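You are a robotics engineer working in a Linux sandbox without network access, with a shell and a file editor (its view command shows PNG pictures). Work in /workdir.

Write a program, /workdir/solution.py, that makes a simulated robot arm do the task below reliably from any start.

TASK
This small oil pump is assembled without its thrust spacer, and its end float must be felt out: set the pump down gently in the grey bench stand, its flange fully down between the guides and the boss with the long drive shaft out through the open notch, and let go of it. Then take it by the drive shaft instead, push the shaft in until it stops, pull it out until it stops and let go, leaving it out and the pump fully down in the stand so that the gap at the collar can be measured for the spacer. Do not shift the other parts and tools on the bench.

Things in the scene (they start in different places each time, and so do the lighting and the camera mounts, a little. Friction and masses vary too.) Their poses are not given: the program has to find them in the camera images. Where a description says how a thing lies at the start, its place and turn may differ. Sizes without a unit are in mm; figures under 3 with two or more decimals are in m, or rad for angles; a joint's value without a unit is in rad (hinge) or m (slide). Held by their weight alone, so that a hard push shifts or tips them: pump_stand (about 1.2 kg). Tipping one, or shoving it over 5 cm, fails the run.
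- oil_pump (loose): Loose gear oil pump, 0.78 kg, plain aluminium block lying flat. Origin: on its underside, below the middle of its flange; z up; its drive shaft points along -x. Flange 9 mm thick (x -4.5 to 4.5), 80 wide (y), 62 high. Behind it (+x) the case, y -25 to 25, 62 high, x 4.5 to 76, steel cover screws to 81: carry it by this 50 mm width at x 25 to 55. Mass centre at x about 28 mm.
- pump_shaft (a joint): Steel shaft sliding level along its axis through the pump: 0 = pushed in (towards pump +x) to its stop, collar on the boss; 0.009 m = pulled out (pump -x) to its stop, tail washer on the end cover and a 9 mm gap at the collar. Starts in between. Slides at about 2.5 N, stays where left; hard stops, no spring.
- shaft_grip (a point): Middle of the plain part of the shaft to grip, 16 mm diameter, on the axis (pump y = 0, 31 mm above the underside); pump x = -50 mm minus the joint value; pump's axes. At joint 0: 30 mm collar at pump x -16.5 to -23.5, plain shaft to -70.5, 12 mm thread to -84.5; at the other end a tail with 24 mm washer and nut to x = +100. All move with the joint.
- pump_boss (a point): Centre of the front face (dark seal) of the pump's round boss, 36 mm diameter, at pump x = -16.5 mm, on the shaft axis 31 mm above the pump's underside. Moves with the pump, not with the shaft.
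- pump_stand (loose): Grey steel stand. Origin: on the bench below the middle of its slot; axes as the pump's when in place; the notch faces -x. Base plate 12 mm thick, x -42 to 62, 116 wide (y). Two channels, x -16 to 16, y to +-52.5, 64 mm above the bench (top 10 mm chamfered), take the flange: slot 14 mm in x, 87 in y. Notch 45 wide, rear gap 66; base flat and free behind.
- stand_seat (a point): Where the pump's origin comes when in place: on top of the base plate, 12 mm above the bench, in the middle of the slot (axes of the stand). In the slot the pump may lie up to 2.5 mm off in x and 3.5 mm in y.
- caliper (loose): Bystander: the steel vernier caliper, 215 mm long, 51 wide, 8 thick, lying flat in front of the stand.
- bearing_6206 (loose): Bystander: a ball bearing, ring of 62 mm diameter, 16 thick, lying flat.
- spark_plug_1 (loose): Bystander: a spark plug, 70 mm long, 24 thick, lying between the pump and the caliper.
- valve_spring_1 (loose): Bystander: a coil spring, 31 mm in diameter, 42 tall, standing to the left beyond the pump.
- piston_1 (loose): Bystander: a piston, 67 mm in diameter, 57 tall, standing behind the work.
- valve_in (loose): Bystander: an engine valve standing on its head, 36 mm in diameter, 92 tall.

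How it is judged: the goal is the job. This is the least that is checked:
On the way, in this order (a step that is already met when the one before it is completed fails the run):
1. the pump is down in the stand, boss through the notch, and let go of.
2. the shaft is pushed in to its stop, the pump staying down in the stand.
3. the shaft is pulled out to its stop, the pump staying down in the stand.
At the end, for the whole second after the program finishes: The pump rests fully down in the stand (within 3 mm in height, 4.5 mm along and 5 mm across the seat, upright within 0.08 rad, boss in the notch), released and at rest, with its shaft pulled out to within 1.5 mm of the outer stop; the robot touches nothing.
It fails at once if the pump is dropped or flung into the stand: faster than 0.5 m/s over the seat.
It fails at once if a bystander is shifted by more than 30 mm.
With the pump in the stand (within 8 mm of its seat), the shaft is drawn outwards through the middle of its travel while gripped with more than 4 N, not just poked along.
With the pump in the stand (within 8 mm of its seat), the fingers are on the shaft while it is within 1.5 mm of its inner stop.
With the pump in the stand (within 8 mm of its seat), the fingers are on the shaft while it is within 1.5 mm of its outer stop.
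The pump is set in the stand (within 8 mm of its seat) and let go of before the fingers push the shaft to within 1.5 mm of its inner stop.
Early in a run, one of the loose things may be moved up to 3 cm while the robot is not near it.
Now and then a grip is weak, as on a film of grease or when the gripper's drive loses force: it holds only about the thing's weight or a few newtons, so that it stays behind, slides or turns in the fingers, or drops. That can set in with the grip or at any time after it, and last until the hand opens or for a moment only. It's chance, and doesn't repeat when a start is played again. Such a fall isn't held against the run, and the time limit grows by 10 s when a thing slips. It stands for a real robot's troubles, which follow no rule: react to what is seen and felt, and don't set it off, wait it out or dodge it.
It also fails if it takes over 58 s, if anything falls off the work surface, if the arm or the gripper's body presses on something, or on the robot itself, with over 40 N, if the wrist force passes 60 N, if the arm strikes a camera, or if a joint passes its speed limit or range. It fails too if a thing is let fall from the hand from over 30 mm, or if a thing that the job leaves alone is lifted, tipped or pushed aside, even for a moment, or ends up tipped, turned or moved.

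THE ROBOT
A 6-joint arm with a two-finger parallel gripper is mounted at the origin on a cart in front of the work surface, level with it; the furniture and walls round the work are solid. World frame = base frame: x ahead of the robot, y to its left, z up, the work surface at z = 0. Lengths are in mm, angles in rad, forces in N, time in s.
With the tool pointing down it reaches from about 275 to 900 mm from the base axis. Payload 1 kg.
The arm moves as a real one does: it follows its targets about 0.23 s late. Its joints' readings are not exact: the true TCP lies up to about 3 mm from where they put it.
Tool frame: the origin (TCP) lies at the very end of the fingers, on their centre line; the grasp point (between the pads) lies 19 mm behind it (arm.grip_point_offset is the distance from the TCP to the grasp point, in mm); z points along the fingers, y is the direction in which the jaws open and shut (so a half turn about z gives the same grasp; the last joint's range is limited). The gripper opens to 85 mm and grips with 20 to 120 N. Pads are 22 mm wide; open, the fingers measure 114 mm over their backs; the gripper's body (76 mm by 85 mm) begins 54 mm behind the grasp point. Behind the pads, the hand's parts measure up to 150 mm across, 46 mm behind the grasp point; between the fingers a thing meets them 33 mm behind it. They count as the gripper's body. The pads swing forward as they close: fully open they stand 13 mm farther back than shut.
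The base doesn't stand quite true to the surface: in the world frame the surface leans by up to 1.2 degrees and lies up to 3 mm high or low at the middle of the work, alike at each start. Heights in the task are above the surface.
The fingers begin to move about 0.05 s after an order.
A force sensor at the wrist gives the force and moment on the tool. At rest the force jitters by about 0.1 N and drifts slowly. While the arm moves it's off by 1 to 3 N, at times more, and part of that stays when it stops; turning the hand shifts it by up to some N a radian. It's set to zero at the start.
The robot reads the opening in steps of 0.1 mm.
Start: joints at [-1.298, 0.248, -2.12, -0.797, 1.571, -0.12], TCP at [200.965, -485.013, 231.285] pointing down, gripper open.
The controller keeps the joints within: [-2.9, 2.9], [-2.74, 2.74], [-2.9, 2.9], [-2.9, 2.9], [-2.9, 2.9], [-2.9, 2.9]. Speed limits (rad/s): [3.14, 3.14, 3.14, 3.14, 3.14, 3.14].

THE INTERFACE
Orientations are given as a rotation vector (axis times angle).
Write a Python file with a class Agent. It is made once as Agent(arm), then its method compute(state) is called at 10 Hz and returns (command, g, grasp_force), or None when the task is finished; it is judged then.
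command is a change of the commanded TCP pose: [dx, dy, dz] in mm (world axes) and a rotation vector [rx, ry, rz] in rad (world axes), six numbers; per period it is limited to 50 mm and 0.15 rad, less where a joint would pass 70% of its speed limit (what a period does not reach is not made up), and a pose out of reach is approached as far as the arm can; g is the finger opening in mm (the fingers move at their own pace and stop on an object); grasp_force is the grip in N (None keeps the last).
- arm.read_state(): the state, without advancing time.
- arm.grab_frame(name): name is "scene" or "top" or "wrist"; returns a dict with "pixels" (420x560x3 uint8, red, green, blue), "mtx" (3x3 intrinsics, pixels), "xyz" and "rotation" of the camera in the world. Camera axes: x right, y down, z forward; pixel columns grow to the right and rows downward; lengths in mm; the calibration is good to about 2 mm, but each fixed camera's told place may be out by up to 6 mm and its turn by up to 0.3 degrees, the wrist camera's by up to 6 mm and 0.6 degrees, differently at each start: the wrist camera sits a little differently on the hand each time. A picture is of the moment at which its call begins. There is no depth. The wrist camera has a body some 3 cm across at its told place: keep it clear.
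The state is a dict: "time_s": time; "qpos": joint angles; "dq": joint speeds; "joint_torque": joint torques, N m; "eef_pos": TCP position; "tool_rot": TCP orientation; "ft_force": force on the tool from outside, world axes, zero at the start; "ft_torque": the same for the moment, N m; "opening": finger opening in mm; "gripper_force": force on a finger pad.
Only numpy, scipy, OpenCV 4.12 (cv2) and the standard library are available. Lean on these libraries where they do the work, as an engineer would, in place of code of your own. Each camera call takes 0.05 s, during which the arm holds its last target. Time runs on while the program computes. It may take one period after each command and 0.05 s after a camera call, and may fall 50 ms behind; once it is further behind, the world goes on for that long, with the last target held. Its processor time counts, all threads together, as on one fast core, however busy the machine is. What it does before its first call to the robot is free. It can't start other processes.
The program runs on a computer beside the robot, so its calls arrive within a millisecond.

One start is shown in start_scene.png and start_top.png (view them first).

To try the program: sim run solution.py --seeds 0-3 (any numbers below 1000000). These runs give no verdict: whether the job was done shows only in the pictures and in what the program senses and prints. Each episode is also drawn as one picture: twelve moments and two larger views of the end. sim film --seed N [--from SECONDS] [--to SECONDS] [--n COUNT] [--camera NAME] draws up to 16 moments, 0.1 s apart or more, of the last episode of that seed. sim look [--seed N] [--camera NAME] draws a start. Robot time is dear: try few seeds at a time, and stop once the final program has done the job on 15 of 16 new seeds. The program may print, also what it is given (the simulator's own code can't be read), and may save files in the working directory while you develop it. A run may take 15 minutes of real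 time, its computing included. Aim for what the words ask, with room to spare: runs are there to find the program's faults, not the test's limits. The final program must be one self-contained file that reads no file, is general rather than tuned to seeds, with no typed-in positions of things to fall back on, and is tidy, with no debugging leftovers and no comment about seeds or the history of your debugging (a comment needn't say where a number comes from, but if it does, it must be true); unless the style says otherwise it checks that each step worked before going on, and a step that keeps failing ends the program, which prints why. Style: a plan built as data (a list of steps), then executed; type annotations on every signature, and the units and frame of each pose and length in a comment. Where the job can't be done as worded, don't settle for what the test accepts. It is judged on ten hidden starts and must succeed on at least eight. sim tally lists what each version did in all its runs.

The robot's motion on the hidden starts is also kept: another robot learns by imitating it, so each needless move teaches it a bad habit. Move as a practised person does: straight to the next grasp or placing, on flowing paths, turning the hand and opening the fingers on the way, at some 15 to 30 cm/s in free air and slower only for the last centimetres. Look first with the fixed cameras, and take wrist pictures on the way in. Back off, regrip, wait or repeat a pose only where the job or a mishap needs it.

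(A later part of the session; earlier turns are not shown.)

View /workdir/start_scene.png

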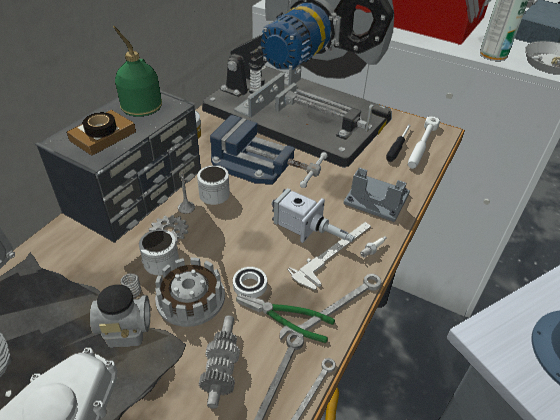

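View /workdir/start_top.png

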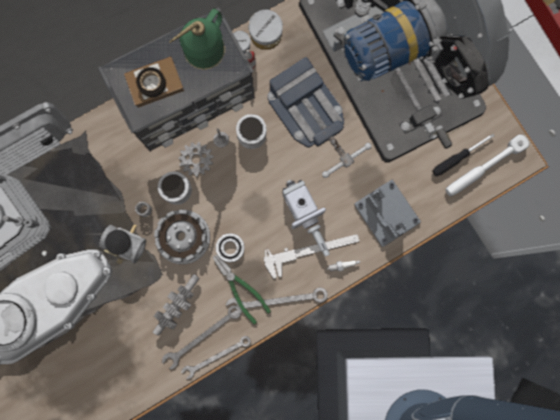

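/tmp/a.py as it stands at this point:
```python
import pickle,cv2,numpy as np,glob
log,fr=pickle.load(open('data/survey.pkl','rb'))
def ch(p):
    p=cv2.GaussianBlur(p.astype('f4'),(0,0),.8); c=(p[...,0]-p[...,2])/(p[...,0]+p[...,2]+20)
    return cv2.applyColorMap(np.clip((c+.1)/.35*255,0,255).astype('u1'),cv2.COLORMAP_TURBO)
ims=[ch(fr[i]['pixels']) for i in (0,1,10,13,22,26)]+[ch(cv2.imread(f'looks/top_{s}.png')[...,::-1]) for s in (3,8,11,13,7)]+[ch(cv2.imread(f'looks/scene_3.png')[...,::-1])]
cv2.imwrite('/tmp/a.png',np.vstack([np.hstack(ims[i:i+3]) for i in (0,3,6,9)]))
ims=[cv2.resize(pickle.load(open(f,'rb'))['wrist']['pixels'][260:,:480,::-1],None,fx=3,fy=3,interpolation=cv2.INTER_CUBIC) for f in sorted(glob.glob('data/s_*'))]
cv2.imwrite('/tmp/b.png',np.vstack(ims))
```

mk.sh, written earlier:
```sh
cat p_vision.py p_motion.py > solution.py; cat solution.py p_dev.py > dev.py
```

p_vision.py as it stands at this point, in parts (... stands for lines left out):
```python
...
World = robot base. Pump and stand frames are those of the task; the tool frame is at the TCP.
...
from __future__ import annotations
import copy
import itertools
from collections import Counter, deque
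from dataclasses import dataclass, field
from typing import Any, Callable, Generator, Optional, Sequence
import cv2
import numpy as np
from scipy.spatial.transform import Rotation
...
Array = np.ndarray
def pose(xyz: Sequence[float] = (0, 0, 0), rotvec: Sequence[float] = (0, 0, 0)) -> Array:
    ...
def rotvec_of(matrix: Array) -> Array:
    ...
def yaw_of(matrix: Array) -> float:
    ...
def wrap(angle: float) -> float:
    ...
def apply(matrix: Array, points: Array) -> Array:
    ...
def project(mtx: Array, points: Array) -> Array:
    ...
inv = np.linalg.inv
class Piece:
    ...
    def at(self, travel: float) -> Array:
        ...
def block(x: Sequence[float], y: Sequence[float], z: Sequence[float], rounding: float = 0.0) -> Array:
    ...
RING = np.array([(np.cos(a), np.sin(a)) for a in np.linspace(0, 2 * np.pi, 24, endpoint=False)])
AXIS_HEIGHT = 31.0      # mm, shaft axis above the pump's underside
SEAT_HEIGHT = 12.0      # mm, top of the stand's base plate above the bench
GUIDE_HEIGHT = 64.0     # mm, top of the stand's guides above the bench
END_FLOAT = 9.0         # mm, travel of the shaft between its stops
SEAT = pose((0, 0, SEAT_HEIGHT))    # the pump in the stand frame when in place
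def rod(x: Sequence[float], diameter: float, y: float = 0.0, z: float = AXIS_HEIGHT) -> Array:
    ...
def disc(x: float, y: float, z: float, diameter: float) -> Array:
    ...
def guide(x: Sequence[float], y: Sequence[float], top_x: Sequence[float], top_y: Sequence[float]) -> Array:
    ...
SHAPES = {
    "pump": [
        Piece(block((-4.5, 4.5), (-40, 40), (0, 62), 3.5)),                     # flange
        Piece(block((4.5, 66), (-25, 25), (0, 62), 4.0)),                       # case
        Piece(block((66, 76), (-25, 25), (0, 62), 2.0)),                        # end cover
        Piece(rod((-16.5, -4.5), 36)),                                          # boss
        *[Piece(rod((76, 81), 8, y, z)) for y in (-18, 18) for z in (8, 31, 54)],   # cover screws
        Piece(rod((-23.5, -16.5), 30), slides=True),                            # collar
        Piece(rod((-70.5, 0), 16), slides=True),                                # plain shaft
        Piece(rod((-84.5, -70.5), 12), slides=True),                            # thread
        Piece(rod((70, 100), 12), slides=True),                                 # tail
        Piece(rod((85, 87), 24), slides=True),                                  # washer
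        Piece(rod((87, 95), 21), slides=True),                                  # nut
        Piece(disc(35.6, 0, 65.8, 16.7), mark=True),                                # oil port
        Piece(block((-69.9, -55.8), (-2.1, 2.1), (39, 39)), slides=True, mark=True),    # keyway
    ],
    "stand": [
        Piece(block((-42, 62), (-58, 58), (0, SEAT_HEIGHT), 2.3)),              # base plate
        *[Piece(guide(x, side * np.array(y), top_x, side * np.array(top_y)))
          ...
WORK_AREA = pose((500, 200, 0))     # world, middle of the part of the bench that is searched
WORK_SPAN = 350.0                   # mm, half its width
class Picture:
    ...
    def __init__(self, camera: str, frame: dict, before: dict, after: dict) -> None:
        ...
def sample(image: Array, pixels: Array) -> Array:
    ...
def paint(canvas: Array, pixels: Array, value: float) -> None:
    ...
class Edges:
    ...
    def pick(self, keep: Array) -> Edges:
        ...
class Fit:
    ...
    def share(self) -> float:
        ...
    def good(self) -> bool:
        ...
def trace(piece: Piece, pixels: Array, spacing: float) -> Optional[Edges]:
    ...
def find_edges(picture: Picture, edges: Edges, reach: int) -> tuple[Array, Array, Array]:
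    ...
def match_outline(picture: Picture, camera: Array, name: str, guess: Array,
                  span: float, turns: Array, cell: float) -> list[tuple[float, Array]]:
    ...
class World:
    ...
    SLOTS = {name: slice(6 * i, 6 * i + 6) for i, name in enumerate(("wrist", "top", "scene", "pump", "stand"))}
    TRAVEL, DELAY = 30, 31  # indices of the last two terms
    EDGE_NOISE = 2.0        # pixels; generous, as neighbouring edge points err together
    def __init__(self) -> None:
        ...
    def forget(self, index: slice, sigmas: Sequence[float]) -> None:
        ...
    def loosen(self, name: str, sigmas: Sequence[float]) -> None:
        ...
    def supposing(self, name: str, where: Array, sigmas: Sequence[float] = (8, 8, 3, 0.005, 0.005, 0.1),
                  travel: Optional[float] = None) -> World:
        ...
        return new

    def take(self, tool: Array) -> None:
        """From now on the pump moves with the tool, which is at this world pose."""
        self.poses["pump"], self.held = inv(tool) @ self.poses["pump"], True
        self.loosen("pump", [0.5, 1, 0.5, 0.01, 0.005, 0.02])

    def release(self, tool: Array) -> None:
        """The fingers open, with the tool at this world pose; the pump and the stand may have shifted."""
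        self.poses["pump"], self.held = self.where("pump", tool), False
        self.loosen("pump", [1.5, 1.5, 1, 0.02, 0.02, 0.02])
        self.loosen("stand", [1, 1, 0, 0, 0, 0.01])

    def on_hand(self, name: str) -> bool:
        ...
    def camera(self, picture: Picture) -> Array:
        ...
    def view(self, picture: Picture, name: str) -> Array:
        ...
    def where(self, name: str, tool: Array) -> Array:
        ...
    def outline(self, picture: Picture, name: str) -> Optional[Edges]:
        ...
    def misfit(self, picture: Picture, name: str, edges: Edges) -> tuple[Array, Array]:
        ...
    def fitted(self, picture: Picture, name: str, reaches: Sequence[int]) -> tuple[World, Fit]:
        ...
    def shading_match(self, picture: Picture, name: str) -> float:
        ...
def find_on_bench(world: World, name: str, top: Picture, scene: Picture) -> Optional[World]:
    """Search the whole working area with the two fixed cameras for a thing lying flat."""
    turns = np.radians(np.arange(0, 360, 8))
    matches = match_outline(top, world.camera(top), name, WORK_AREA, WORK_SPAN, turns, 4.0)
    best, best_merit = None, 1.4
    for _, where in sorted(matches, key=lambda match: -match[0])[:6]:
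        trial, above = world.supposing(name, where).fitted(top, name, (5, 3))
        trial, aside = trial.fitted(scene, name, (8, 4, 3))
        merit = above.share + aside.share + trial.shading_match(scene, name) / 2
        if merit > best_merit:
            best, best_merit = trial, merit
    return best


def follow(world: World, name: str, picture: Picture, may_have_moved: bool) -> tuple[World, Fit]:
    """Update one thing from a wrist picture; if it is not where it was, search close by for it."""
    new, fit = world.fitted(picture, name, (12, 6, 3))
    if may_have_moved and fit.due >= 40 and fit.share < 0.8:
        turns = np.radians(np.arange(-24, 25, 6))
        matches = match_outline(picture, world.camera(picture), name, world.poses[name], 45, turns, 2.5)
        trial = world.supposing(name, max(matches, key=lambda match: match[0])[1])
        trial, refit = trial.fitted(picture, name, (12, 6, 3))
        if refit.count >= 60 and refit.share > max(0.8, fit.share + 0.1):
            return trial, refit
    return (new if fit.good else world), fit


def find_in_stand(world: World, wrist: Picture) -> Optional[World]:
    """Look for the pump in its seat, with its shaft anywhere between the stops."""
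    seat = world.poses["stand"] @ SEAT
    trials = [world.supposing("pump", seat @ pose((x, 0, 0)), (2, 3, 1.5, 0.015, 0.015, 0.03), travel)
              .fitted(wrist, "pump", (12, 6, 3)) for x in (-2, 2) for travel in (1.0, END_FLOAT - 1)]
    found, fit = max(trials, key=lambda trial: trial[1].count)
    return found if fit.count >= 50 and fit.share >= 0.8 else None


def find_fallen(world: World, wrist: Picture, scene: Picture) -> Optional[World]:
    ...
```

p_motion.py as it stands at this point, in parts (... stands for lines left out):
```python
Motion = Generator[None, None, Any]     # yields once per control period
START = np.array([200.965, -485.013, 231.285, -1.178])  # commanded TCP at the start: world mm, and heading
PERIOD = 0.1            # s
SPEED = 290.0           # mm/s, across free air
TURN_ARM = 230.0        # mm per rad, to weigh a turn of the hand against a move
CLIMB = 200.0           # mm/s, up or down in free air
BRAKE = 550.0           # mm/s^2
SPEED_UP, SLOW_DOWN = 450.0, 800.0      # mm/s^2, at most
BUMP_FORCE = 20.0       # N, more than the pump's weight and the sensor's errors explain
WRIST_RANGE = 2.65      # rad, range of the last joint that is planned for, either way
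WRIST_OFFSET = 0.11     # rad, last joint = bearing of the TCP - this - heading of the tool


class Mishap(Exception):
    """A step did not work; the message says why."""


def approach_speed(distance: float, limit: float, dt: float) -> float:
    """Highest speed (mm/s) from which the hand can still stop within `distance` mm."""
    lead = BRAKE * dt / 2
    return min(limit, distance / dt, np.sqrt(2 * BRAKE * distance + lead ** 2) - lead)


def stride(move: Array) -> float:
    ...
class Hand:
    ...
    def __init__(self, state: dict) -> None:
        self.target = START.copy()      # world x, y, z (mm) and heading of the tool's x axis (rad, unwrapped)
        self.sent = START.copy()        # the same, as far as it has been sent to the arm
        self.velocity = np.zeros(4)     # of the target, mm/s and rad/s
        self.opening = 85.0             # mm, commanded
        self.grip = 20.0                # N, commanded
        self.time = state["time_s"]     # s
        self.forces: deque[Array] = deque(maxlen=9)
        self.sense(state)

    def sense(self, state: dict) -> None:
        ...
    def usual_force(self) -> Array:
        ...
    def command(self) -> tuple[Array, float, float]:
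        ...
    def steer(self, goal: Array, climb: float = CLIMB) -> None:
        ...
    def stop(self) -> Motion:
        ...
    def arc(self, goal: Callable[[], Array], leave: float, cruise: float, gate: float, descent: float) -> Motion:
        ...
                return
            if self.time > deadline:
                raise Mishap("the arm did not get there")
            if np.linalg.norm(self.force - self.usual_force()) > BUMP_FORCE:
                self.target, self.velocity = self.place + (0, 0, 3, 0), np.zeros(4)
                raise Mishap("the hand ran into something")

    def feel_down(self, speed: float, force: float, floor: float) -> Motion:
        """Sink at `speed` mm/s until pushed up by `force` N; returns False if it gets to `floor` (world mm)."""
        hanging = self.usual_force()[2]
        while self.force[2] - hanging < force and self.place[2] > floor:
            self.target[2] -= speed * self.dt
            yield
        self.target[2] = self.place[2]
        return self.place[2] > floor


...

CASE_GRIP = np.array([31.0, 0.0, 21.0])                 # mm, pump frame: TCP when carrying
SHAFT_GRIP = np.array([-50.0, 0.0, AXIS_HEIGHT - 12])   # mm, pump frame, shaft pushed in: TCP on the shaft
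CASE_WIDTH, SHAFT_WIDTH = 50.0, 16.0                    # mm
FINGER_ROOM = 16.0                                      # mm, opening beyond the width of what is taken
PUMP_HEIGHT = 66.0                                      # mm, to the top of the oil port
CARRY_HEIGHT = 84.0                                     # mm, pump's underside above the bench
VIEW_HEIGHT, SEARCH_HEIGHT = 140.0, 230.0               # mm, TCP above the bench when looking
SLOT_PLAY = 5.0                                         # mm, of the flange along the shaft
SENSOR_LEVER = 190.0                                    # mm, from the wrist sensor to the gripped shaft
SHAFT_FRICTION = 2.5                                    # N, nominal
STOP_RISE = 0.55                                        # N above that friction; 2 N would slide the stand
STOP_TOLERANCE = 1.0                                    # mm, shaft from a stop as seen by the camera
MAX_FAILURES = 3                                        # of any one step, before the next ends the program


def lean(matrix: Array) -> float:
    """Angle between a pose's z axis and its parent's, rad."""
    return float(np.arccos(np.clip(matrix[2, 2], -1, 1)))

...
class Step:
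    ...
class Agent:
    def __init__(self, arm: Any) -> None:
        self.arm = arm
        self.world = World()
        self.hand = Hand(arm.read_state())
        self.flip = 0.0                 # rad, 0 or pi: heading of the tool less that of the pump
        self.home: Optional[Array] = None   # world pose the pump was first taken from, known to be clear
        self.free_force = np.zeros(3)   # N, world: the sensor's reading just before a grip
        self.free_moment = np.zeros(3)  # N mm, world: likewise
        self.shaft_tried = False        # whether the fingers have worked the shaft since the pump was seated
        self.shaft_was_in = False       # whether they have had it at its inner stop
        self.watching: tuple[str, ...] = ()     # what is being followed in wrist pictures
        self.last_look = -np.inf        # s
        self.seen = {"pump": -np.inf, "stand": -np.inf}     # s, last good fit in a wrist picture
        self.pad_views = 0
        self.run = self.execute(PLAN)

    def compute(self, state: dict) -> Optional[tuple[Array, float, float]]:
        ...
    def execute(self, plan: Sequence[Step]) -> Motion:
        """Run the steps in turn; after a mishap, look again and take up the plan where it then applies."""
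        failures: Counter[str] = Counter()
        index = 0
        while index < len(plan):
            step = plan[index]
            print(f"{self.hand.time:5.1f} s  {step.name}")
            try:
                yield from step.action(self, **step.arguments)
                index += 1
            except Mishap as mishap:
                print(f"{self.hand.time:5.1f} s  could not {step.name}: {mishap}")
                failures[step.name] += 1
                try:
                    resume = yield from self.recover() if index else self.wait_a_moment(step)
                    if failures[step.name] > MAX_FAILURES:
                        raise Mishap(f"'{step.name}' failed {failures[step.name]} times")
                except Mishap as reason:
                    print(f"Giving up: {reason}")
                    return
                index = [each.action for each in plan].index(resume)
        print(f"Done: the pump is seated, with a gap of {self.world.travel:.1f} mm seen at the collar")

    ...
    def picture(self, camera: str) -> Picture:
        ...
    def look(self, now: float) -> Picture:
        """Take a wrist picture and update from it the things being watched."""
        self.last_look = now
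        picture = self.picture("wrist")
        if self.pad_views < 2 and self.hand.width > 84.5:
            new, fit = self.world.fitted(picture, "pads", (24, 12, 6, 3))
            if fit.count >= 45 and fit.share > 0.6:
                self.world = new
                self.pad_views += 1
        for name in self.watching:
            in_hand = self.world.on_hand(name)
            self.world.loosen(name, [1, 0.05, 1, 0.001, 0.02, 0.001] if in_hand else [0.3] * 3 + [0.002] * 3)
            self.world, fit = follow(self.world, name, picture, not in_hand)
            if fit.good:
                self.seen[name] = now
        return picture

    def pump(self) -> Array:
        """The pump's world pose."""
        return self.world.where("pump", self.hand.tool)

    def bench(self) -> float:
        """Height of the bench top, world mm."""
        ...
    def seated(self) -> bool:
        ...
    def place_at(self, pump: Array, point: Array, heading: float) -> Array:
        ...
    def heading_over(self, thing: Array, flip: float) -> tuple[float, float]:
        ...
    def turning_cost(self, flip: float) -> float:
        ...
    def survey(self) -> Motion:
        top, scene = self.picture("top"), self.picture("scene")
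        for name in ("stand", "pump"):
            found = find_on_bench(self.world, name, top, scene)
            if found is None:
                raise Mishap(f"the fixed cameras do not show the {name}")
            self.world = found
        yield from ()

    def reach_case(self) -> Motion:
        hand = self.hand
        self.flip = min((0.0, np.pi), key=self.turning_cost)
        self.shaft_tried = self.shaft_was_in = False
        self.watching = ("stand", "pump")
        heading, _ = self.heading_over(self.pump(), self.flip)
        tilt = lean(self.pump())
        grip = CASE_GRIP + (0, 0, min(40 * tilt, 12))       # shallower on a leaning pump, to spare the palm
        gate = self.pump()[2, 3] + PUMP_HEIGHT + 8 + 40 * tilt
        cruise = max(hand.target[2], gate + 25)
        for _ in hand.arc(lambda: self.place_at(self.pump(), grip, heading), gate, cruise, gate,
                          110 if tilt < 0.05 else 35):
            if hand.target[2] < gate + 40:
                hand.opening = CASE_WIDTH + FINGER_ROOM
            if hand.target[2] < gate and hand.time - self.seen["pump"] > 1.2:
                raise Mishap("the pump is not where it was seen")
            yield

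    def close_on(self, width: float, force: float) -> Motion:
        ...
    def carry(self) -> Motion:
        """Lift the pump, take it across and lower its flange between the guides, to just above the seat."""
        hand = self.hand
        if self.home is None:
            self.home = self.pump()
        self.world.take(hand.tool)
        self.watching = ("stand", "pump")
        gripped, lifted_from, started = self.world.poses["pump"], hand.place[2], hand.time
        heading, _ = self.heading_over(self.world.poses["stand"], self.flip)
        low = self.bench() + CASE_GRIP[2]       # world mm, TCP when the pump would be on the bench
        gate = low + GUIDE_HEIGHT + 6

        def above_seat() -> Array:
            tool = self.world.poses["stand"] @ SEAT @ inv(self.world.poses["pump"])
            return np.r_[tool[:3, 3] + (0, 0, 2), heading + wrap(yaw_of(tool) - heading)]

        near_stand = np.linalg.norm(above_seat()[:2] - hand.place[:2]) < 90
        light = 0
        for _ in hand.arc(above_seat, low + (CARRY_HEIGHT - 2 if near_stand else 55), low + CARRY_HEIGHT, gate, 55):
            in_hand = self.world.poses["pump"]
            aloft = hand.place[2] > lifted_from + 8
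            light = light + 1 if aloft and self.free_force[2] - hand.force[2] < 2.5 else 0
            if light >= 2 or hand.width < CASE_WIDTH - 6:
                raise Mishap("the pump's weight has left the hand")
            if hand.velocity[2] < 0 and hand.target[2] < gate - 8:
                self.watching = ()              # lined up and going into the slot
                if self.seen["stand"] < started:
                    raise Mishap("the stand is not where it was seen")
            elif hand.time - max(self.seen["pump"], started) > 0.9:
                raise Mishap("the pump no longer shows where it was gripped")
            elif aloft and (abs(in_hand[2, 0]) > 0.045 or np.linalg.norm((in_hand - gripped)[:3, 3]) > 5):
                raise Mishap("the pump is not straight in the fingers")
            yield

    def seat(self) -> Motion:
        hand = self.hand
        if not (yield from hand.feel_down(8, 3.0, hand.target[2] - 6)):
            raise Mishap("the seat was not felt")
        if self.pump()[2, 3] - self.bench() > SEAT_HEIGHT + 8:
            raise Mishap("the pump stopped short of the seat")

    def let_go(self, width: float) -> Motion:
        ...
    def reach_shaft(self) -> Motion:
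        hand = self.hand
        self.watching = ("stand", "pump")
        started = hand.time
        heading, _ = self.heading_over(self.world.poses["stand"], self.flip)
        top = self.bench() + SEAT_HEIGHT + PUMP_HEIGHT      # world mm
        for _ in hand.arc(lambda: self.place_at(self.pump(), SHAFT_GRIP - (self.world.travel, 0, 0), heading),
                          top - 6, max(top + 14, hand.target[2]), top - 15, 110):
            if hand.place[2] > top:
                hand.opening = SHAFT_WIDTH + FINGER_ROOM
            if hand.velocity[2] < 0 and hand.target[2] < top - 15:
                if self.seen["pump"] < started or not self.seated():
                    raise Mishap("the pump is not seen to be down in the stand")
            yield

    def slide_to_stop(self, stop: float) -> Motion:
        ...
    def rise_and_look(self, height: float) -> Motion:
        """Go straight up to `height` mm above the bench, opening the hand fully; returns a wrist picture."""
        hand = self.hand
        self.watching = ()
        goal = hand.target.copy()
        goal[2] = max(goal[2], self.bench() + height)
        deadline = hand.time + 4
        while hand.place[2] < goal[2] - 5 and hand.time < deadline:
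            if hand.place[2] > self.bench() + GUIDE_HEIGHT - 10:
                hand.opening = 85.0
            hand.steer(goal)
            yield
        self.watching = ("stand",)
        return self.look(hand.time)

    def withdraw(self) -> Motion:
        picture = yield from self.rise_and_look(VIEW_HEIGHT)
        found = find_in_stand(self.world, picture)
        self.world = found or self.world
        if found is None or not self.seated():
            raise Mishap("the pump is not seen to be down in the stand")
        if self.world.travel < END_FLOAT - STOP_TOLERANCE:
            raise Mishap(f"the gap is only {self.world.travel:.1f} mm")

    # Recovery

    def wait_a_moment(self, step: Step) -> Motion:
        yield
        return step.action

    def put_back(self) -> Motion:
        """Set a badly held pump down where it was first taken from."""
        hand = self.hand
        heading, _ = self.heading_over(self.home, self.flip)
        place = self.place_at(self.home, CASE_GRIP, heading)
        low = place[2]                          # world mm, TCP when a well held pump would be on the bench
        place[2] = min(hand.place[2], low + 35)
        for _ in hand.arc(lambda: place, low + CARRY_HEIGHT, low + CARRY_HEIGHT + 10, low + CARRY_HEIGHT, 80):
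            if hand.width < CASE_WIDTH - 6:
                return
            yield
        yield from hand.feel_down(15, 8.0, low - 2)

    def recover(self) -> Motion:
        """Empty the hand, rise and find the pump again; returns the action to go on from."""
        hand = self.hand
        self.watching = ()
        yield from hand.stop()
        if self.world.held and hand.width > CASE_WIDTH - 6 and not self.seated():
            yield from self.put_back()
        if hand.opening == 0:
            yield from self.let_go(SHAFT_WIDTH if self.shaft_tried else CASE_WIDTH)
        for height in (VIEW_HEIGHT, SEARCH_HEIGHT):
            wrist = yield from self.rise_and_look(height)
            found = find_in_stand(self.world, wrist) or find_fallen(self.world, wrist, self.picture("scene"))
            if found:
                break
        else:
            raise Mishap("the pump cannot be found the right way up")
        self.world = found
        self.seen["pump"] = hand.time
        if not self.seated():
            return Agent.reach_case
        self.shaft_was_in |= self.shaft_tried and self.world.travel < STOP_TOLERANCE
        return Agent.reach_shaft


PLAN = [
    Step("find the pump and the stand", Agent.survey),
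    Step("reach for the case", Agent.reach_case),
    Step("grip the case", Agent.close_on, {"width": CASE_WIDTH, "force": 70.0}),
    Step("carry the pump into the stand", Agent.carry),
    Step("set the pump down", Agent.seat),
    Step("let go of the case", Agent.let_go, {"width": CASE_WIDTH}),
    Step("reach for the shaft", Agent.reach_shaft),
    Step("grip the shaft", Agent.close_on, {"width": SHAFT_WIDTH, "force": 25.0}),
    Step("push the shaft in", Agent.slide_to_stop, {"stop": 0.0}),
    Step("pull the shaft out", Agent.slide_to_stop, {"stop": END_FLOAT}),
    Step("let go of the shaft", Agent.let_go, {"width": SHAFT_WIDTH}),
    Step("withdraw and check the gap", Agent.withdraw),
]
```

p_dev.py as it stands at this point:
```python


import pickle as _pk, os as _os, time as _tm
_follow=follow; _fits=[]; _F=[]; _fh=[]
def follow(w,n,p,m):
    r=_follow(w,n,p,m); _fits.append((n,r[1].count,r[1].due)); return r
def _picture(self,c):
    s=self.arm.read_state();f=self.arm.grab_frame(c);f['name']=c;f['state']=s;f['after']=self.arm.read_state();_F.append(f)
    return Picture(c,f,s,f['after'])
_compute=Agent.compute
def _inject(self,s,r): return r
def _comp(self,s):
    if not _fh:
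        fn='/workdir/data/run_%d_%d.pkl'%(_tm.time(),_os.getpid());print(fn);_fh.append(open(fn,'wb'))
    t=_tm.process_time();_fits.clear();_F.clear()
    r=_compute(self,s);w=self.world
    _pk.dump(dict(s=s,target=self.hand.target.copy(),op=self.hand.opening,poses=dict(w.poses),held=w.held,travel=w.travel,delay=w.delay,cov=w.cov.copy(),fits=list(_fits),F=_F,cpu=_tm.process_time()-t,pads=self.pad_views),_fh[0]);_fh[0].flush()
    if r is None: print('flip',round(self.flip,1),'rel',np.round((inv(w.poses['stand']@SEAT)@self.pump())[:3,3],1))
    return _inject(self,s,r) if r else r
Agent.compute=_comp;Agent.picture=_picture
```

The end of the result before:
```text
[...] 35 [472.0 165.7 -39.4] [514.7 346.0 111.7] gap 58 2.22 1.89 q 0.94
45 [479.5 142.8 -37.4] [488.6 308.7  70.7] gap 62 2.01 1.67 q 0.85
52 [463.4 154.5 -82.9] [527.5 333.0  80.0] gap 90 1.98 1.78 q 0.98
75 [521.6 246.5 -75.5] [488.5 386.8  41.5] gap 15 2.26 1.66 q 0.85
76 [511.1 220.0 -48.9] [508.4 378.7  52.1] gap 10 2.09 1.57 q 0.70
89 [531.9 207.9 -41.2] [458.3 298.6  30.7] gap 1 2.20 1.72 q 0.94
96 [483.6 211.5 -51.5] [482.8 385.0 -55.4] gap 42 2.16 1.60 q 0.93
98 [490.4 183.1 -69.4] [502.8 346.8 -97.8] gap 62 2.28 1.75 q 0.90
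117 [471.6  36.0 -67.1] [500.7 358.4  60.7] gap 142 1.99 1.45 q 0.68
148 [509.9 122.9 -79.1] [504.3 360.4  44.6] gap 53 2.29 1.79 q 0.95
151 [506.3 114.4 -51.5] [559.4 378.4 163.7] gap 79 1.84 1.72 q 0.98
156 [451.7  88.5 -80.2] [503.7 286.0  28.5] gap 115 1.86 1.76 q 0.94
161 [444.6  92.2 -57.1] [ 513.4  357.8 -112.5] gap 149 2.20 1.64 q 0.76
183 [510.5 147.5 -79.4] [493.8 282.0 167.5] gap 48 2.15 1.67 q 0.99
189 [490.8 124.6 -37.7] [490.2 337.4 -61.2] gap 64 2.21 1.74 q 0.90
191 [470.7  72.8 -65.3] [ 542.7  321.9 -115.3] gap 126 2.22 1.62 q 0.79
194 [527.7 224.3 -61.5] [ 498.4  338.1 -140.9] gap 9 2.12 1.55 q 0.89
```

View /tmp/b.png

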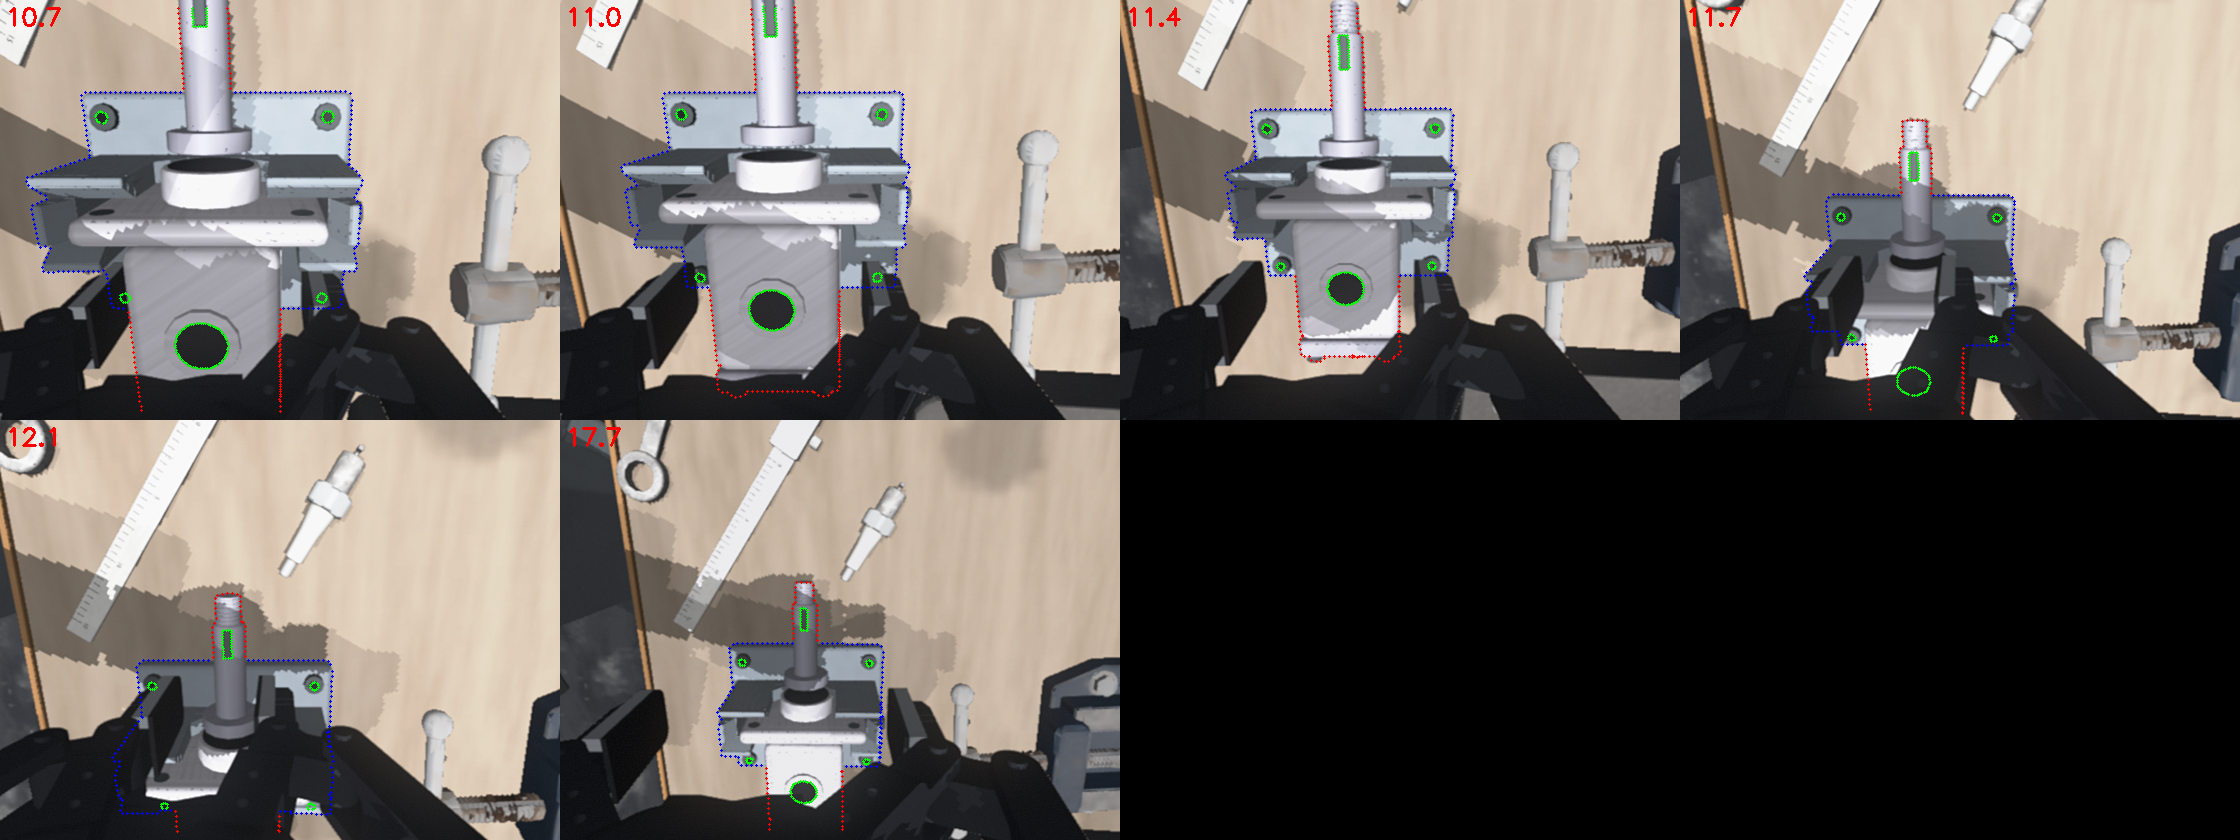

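```bash
cd /workdir; python - <<'E'
def sub(s,a,b):
    assert s.count(a)==1,(s.count(a),a); return s.replace(a,b)
s=open('p_vision.py').read()
s=sub(s,"best, best_merit = None, 1.4","best, best_merit = None, 2.1")
s=sub(s,"above.share + aside.share +","above.share + 2 * aside.share +")
a=s.index("    def take(");b=s.index("    def release(")
s=s[:a]+'''    def take(self, tool: Array, flip: float) -> None:
        """The fingers have closed on the case, with the tool at this world pose, `flip` rad round from the pump."""
        taken = inv(tool) @ self.poses["pump"]
        square = pose(rotvec=(np.pi, 0, 0)) @ pose(rotvec=(0, 0, flip))     # tool frame
        pitch = -np.arcsin((inv(square) @ taken)[2, 0])
        # The jaws centre and square the case, but leave its pitch and its place along them as they were.
        self.poses["pump"] = pose((taken[0, 3], 0, taken[2, 3])) @ square @ pose(rotvec=(0, pitch, 0))
        self.held = True
        first = self.SLOTS["pump"].start
        for term, sigma in ((1, 0.4), (3, 0.005), (5, 0.008)):
            self.forget(slice(first + term, first + term + 1), [sigma])

'''+s[b:]
s=sub(s,'''def follow(world: World, name: str, picture: Picture, may_have_moved: bool) -> tuple[World, Fit]:
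    """Update one thing from a wrist picture; if it is not where it was, search close by for it."""
    new, fit = world.fitted(picture, name, (12, 6, 3))
    if may_have_moved and fit.due >= 40 and fit.share < 0.8:''','''def follow(world: World, name: str, picture: Picture) -> tuple[World, Fit]:
    """Update one thing from a picture; if it is not where it was on the bench, search close by for it."""
    new, fit = world.fitted(picture, name, (20, 10, 5, 3) if world.on_hand(name) else (12, 6, 3))
    if not world.on_hand(name) and fit.due >= 20 and fit.share < 0.8:''')
s=sub(s,"(2, 3, 1.5, 0.015, 0.015, 0.03)","(2, 3, 0.8, 0.01, 0.01, 0.03)")
open('p_vision.py','w').write(s)

s=open('p_motion.py').read()
s=sub(s,'''def approach_speed(''','''class Blocked(Mishap):
    """The way down was not clear, or not seen to be."""


def approach_speed(''')
s=sub(s,"WRIST_RANGE = 2.65","TOUCH_FORCE = 6.0       # N, a change that means contact on a straight way down\nWRIST_RANGE = 2.65")
a=s.index("    def arc(");b=s.index("    def feel_down(")
s=s[:a]+'''    def rise(self, height: float) -> Motion:
        """Go straight up until the TCP is at `height`, world mm."""
        goal = self.target.copy()
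        goal[2] = max(goal[2], height)
        deadline = self.time + 4
        while self.place[2] < goal[2] - 5 and self.time < deadline:
            self.steer(goal)
            yield

    def arc(self, goal: Callable[[], Array], ready: Callable[[], bool],
            leave: float, cruise: float, gate: float, descent: float) -> Motion:
        """Rise, cross over and come straight down on `goal()`, which may change on the way.

        Heights are the TCP's, world mm: it moves sideways once above `leave`, crosses no higher than
        `cruise`, and passes below `gate`, at `descent` mm/s, only when lined up and `ready()`.
        """
        clear = False
        self.descending = False
        deadline = self.time + 10
        while True:
            end = goal()
            left = stride(end - self.target)
            if self.descending and left > 6:
                clear, self.descending, leave = False, False, gate
            clear = clear or self.target[2] >= leave - 0.5 or left < 3
            if not self.descending and left < 3 and stride(end - self.place) < 10:
                self.descending = ready()
                deadline = self.time + 6 if self.descending else min(deadline, self.time + 1)
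            aim = end.copy() if clear else self.target.copy()
            if not self.descending:
                aim[2] = max(end[2], min(cruise, gate + np.sqrt(60 * left)))
            low = aim[2] < self.target[2] < gate + 10
            self.steer(aim, descent if low else CLIMB)
            yield
            if self.descending and abs(self.target[2] - end[2]) < 0.3:
                self.velocity = np.zeros(4)
                return
            if self.time > deadline:
                raise Blocked("the place to come down on is not seen as it should be")
            change = self.force - self.usual_force()
            if np.linalg.norm(change) > BUMP_FORCE or (low and self.place[2] < gate and change[2] > TOUCH_FORCE):
                self.target, self.velocity = self.place + (0, 0, 8, 0), np.zeros(4)
                yield
                raise Blocked("something is in the way")

'''+s[b:]
s=sub(s,"        self.opening = 85.0             # mm, commanded\n","        self.descending = False         # on the last, straight part of an arc\n        self.opening = 85.0             # mm, commanded\n")
s=sub(s,"VIEW_HEIGHT, SEARCH_HEIGHT = 140.0, 230.0","VIEW_HEIGHT, SEARCH_HEIGHT = 155.0, 240.0")
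s=sub(s,"MAX_FAILURES = 3                                        # of any one step, before the next ends the program","MAX_FAILURES = 4                                        # of any one step")
a=s.index("                try:\n                    resume =");b=s.index("                index = [each.action")
s=s[:a]+'''                last = failures[step.name] >= MAX_FAILURES
                try:
                    resume = yield from self.recover(isinstance(mishap, Blocked) and not last)
                    if last:
                        raise Mishap(f"could not {step.name} in {MAX_FAILURES} tries: {mishap}")
                except Mishap as reason:
                    print(f"Giving up: {reason}")
                    return
'''+s[b:]
s=sub(s,'''    def wait_a_moment(self, step: Step) -> Motion:
        yield
        return step.action

''','')
s=sub(s,'''        if self.pad_views < 2 and self.hand.width > 84.5:
            new, fit = self.world.fitted(picture, "pads", (24, 12, 6, 3))
            if fit.count >= 45 and fit.share > 0.6:
                self.world = new
                self.pad_views += 1
        for name in self.watching:
            in_hand = self.world.on_hand(name)
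            self.world.loosen(name, [1, 0.05, 1, 0.001, 0.02, 0.001] if in_hand else [0.3] * 3 + [0.002] * 3)
            self.world, fit = follow(self.world, name, picture, not in_hand)
            if fit.good:
                self.seen[name] = now
''','''        for name in self.watching:
            in_hand = self.world.on_hand(name)
            self.world.loosen(name, [1, 0.05, 1, 0.001, 0.02, 0.001] if in_hand else [0.3] * 3 + [0.002] * 3)
            self.world, fit = follow(self.world, name, picture)
            if fit.good:
                self.seen[name] = now
        # The open pads tie the camera to the hand, once they are over the bench.
        if self.home is None and self.hand.width > 84.5 and now in self.seen.values():
            self.world, _ = follow(self.world, "pads", picture)
''')
s=sub(s,"        self.pad_views = 0\n","        self.surveyed = False\n")
s=sub(s,'''            self.world = found
        yield from ()''','''            self.world = found
        self.surveyed = True
        yield from ()''')
s=sub(s,'''    def pump(self) -> Array:''','''    def just_seen(self, name: str) -> bool:
        return self.hand.time - self.seen[name] < 0.8

    def pump(self) -> Array:''')
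s=sub(s,'''        for _ in hand.arc(lambda: self.place_at(self.pump(), grip, heading), gate, cruise, gate,
                          110 if tilt < 0.05 else 35):
            if hand.target[2] < gate + 40:
                hand.opening = CASE_WIDTH + FINGER_ROOM
            if hand.target[2] < gate and hand.time - self.seen["pump"] > 1.2:
                raise Mishap("the pump is not where it was seen")
''','''        for _ in hand.arc(lambda: self.place_at(self.pump(), grip, heading), lambda: self.just_seen("pump"),
                          leave=gate, cruise=cruise, gate=gate, descent=100 if tilt < 0.05 else 35):
            if hand.target[2] < gate + 40:
                hand.opening = CASE_WIDTH + FINGER_ROOM
''')
a=s.index("        if self.home is None:\n            self.home = self.pump()");b=s.index("    def seat(")
s=s[:a]+'''        aloft = self.world.held
        if self.home is None:
            self.home = self.pump()
        if not self.world.held:
            self.world.take(hand.tool, self.flip)
        self.world, _ = follow(self.world, "stand", self.picture("scene"))      # in case it has been moved
        self.watching = ("stand", "pump")
        gripped, lifted_from, started = self.world.poses["pump"], hand.place[2], hand.time
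        heading, _ = self.heading_over(self.world.poses["stand"], self.flip)
        low = self.bench() + CASE_GRIP[2]       # world mm, TCP when the pump would be on the bench
        gate = low + GUIDE_HEIGHT + 6

        def above_seat() -> Array:
            """Hand place, world, with the pump 2 mm above its seat."""
            tool = self.world.poses["stand"] @ SEAT @ inv(self.world.poses["pump"])
            return np.r_[tool[:3, 3] + (0, 0, 2), heading + wrap(yaw_of(tool) - heading)]

        near_stand = np.linalg.norm(above_seat()[:2] - hand.place[:2]) < 120
        light = 0       # periods in a row without the pump's weight
        for _ in hand.arc(above_seat, lambda: self.just_seen("stand") and self.just_seen("pump"),
                          leave=gate if near_stand else low + 55, cruise=low + CARRY_HEIGHT, gate=gate, descent=50):
            in_hand = self.world.poses["pump"]
            aloft = aloft or hand.place[2] > lifted_from + 8
            light = light + 1 if aloft and self.free_force[2] - hand.force[2] < 2.5 else 0
            if light >= 2 or hand.width < CASE_WIDTH - 6:
                raise Mishap("the pump's weight has left the hand")
            if hand.descending and hand.target[2] < gate - 5:
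                self.watching = ()              # pictures would make the way into the slot jerky
            elif hand.time - max(self.seen["pump"], started) > 0.9:
                raise Mishap("the pump no longer shows where it was gripped")
            elif aloft and (abs(in_hand[2, 0]) > 0.045 or np.linalg.norm((in_hand - gripped)[:3, 3]) > 5):
                raise Mishap("the pump is not straight in the fingers")
            yield

'''+s[b:]
s=sub(s,'''        if self.pump()[2, 3] - self.bench() > SEAT_HEIGHT + 8:
            raise Mishap("the pump stopped short of the seat")''','''        if self.pump()[2, 3] - self.bench() > SEAT_HEIGHT + 4:
            raise Blocked("the pump stopped short of the seat")''')
s=sub(s,'''                          top - 6, max(top + 14, hand.target[2]), top - 15, 110):''','''                          lambda: self.just_seen("pump") and self.seated(),
                          leave=top - 6, cruise=max(top + 14, hand.target[2]), gate=top - 15, descent=100):''')
s=sub(s,'''            if hand.velocity[2] < 0 and hand.target[2] < top - 15:
                if self.seen["pump"] < started or not self.seated():
                    raise Mishap("the pump is not seen to be down in the stand")
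''','')
s=sub(s,'''        started = hand.time
        heading, _ = self.heading_over(self.world.poses["stand"], self.flip)
        top''','''        heading, _ = self.heading_over(self.world.poses["stand"], self.flip)
        top''')
s=sub(s,'''        goal = hand.target.copy()
        goal[2] = max(goal[2], self.bench() + height)
        deadline = hand.time + 4
        while hand.place[2] < goal[2] - 5 and hand.time < deadline:
            if hand.place[2] > self.bench() + GUIDE_HEIGHT - 10:
                hand.opening = 85.0
            hand.steer(goal)
            yield
''','''        for _ in hand.rise(self.bench() + height):
            if hand.place[2] > self.bench() + GUIDE_HEIGHT:
                hand.opening = 85.0
            yield
''')
s=sub(s,'''hand.arc(lambda: place, low + CARRY_HEIGHT, low + CARRY_HEIGHT + 10, low + CARRY_HEIGHT, 80):''','''hand.arc(lambda: place, lambda: True, leave=high, cruise=high + 10, gate=high, descent=80):''')
s=sub(s,'''        place[2] = min(hand.place[2], low + 35)
''','''        high = low + CARRY_HEIGHT
        place[2] = min(hand.place[2], low + 30)
''')
s=sub(s,'''    def recover(self) -> Motion:
        """Empty the hand, rise and find the pump again; returns the action to go on from."""
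        hand = self.hand
        self.watching = ()
        yield from hand.stop()
        if self.world.held and hand.width > CASE_WIDTH - 6 and not self.seated():
            yield from self.put_back()
''','''    def recover(self, keep_hold: bool) -> Motion:
        """Get clear, empty the hand unless `keep_hold`, and look again; returns the action to go on from."""
        hand = self.hand
        self.watching = ()
        yield from hand.stop()
        if not self.surveyed:
            return Agent.survey
        if self.world.held and hand.width > CASE_WIDTH - 6:
            if keep_hold:
                yield from hand.rise(self.bench() + CASE_GRIP[2] + CARRY_HEIGHT)
                return Agent.carry
            if not self.seated():
                yield from self.put_back()
''')
open('p_motion.py','w').write(s)
s=open('p_dev.py').read()
s=s.replace("def follow(w,n,p,m):","def follow(w,n,p):").replace("_follow(w,n,p,m)","_follow(w,n,p)").replace("pads=self.pad_views","pads=0")
open('p_dev.py','w').write(s)
open('p_inj.py','w').write('''
import random as _r
_I=dict(mode=MODE,at=_r.SystemRandom().uniform(*AT),t0=None,done=False)
def _inject(self,s,r):
    t=s['time_s'];m=_I['mode']
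    on=(self.shaft_tried if m=='shaft' else self.world.held)
    if on and _I['t0'] is None: _I['t0']=t
    if _I['t0'] is None or _I['done'] or t<_I['t0']+_I['at']: return r
    if 'said' not in _I: _I['said']=t;_I['w']=s['opening'];print('INJECT',m,round(t,1),round(_I['at'],1))
    if r[1]>0 or (m=='drop' and t>_I['said']+.25) or (m=='blip' and t>_I['said']+.05): _I['done']=True;return r
    return r[0],dict(drop=53,blip=51,weak=49.93,shaft=16.6)[m],r[2]
''')
E
sh mk.sh; inj(){ (cat dev.py; echo "MODE='$1';AT=($2,$3)"; cat p_inj.py) > inj.py; }; inj drop 1.0 3.0; sim run inj.py --seeds 17,2,3,6
```

```text
seed 17: ran (18.0 s, 0.3 s of it while the program computed)
  peaks (forces smoothed over 0.04 s; joint_speed as a share of its limit): {'wrist_N': 10.45, 'joint_speed': 0.58}
  printed:
    /workdir/data/run_1799222705_5414.pkl
      0.0 s  find the pump and the stand
      0.0 s  reach for the case
      5.0 s  grip the case
      5.2 s  carry the pump into the stand
    INJECT drop 7.9 2.6
      8.2 s  could not carry the pump into the stand: the pump's weight has left the hand
      9.9 s  reach for the shaft
     11.2 s  grip the shaft
     11.8 s  push the shaft in
     13.2 s  pull the shaft out
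     15.3 s  let go of the shaft
     15.4 s  withdraw and check the gap
    Done: the pump is seated, with a gap of 9.0 mm seen at the collar
    flip 3.1 rel [-1.6 -3.  -0.6]
seed 2: ran (29.51 s, 0.36 s of it while the program computed)
  peaks (forces smoothed over 0.04 s; joint_speed as a share of its limit): {'wrist_N': 10.05, 'joint_speed': 0.5}
  printed:
    /workdir/data/run_1799222705_5415.pkl
      0.0 s  find the pump and the stand
      0.0 s  reach for the case
      4.4 s  grip the case
      5.0 s  carry the pump into the stand
    INJECT drop 6.2 1.2
      6.5 s  could not carry the pump into the stand: the pump's weight has left the hand
      8.1 s  reach for the case
     10.2 s  grip the case
     10.7 s  carry the pump into the stand
     15.6 s  set the pump down
     16.1 s  let go of the case
     16.2 s  reach for the shaft
     18.0 s  grip the shaft
     18.6 s  push the shaft in
     20.1 s  pull the shaft out
     22.6 s  could not pull the shaft out: no stop was felt, so the fingers may be slipping
     24.3 s  reach for the shaft
     25.5 s  grip the shaft
     26.0 s  push the shaft in
     26.0 s  pull the shaft out
     26.9 s  let go of the shaft
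     27.0 s  withdraw and check the gap
    Done: the pump is seated, with a gap of 9.0 mm seen at the collar
    flip 3.1 rel [-2.6  2.4 -0.2]
seed 3: ran (18.24 s, 0.29 s of it while the program computed)
  peaks (forces smoothed over 0.04 s; joint_speed as a share of its limit): {'wrist_N': 9.02, 'joint_speed': 0.31}
  printed:
    /workdir/data/run_1799222705_5416.pkl
      0.0 s  find the pump and the stand
      0.0 s  reach for the case
      4.5 s  grip the case
      5.1 s  carry the pump into the stand
    INJECT drop 7.7 2.6
      8.0 s  could not carry the pump into the stand: the pump's weight has left the hand
      9.7 s  reach for the shaft
     11.2 s  grip the shaft
     11.7 s  push the shaft in
     13.6 s  pull the shaft out
     15.6 s  let go of the shaft
     15.7 s  withdraw and check the gap
    Done: the pump is seated, with a gap of 9.5 mm seen at the collar
    flip 0.0 rel [-2.  -1.1 -0.1]
seed 6: ran (21.59 s, 0.19 s of it while the program computed)
  peaks (forces smoothed over 0.04 s; joint_speed as a share of its limit): {'wrist_N': 9.27, 'joint_speed': 0.26}
  printed:
    /workdir/data/run_1799222705_5418.pkl
      0.0 s  find the pump and the stand
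      0.0 s  reach for the case
      4.6 s  grip the case
      5.1 s  carry the pump into the stand
    INJECT drop 7.2 2.0
      7.4 s  could not carry the pump into the stand: the pump's weight has left the hand
      9.2 s  reach for the shaft
     10.6 s  grip the shaft
     11.1 s  push the shaft in
     12.2 s  pull the shaft out
     14.6 s  could not pull the shaft out: no stop was felt, so the fingers may be slipping
     16.3 s  reach for the shaft
     17.4 s  grip the shaft
     17.9 s  push the shaft in
     17.9 s  pull the shaft out
     18.9 s  let go of the shaft
     19.0 s  withdraw and check the gap
    Done: the pump is seated, with a gap of 9.2 mm seen at the collar
    flip 0.0 rel [-2.2 -1.1 -0. ]
seed 2 drawn, picture: /workdir/pics/film_16_2.png
seed 3 drawn, picture: /workdir/pics/film_16_3.png
seed 6 drawn, picture: /workdir/pics/film_16_6.png
seed 17 drawn, picture: /workdir/pics/film_16_17.png
4 run
```

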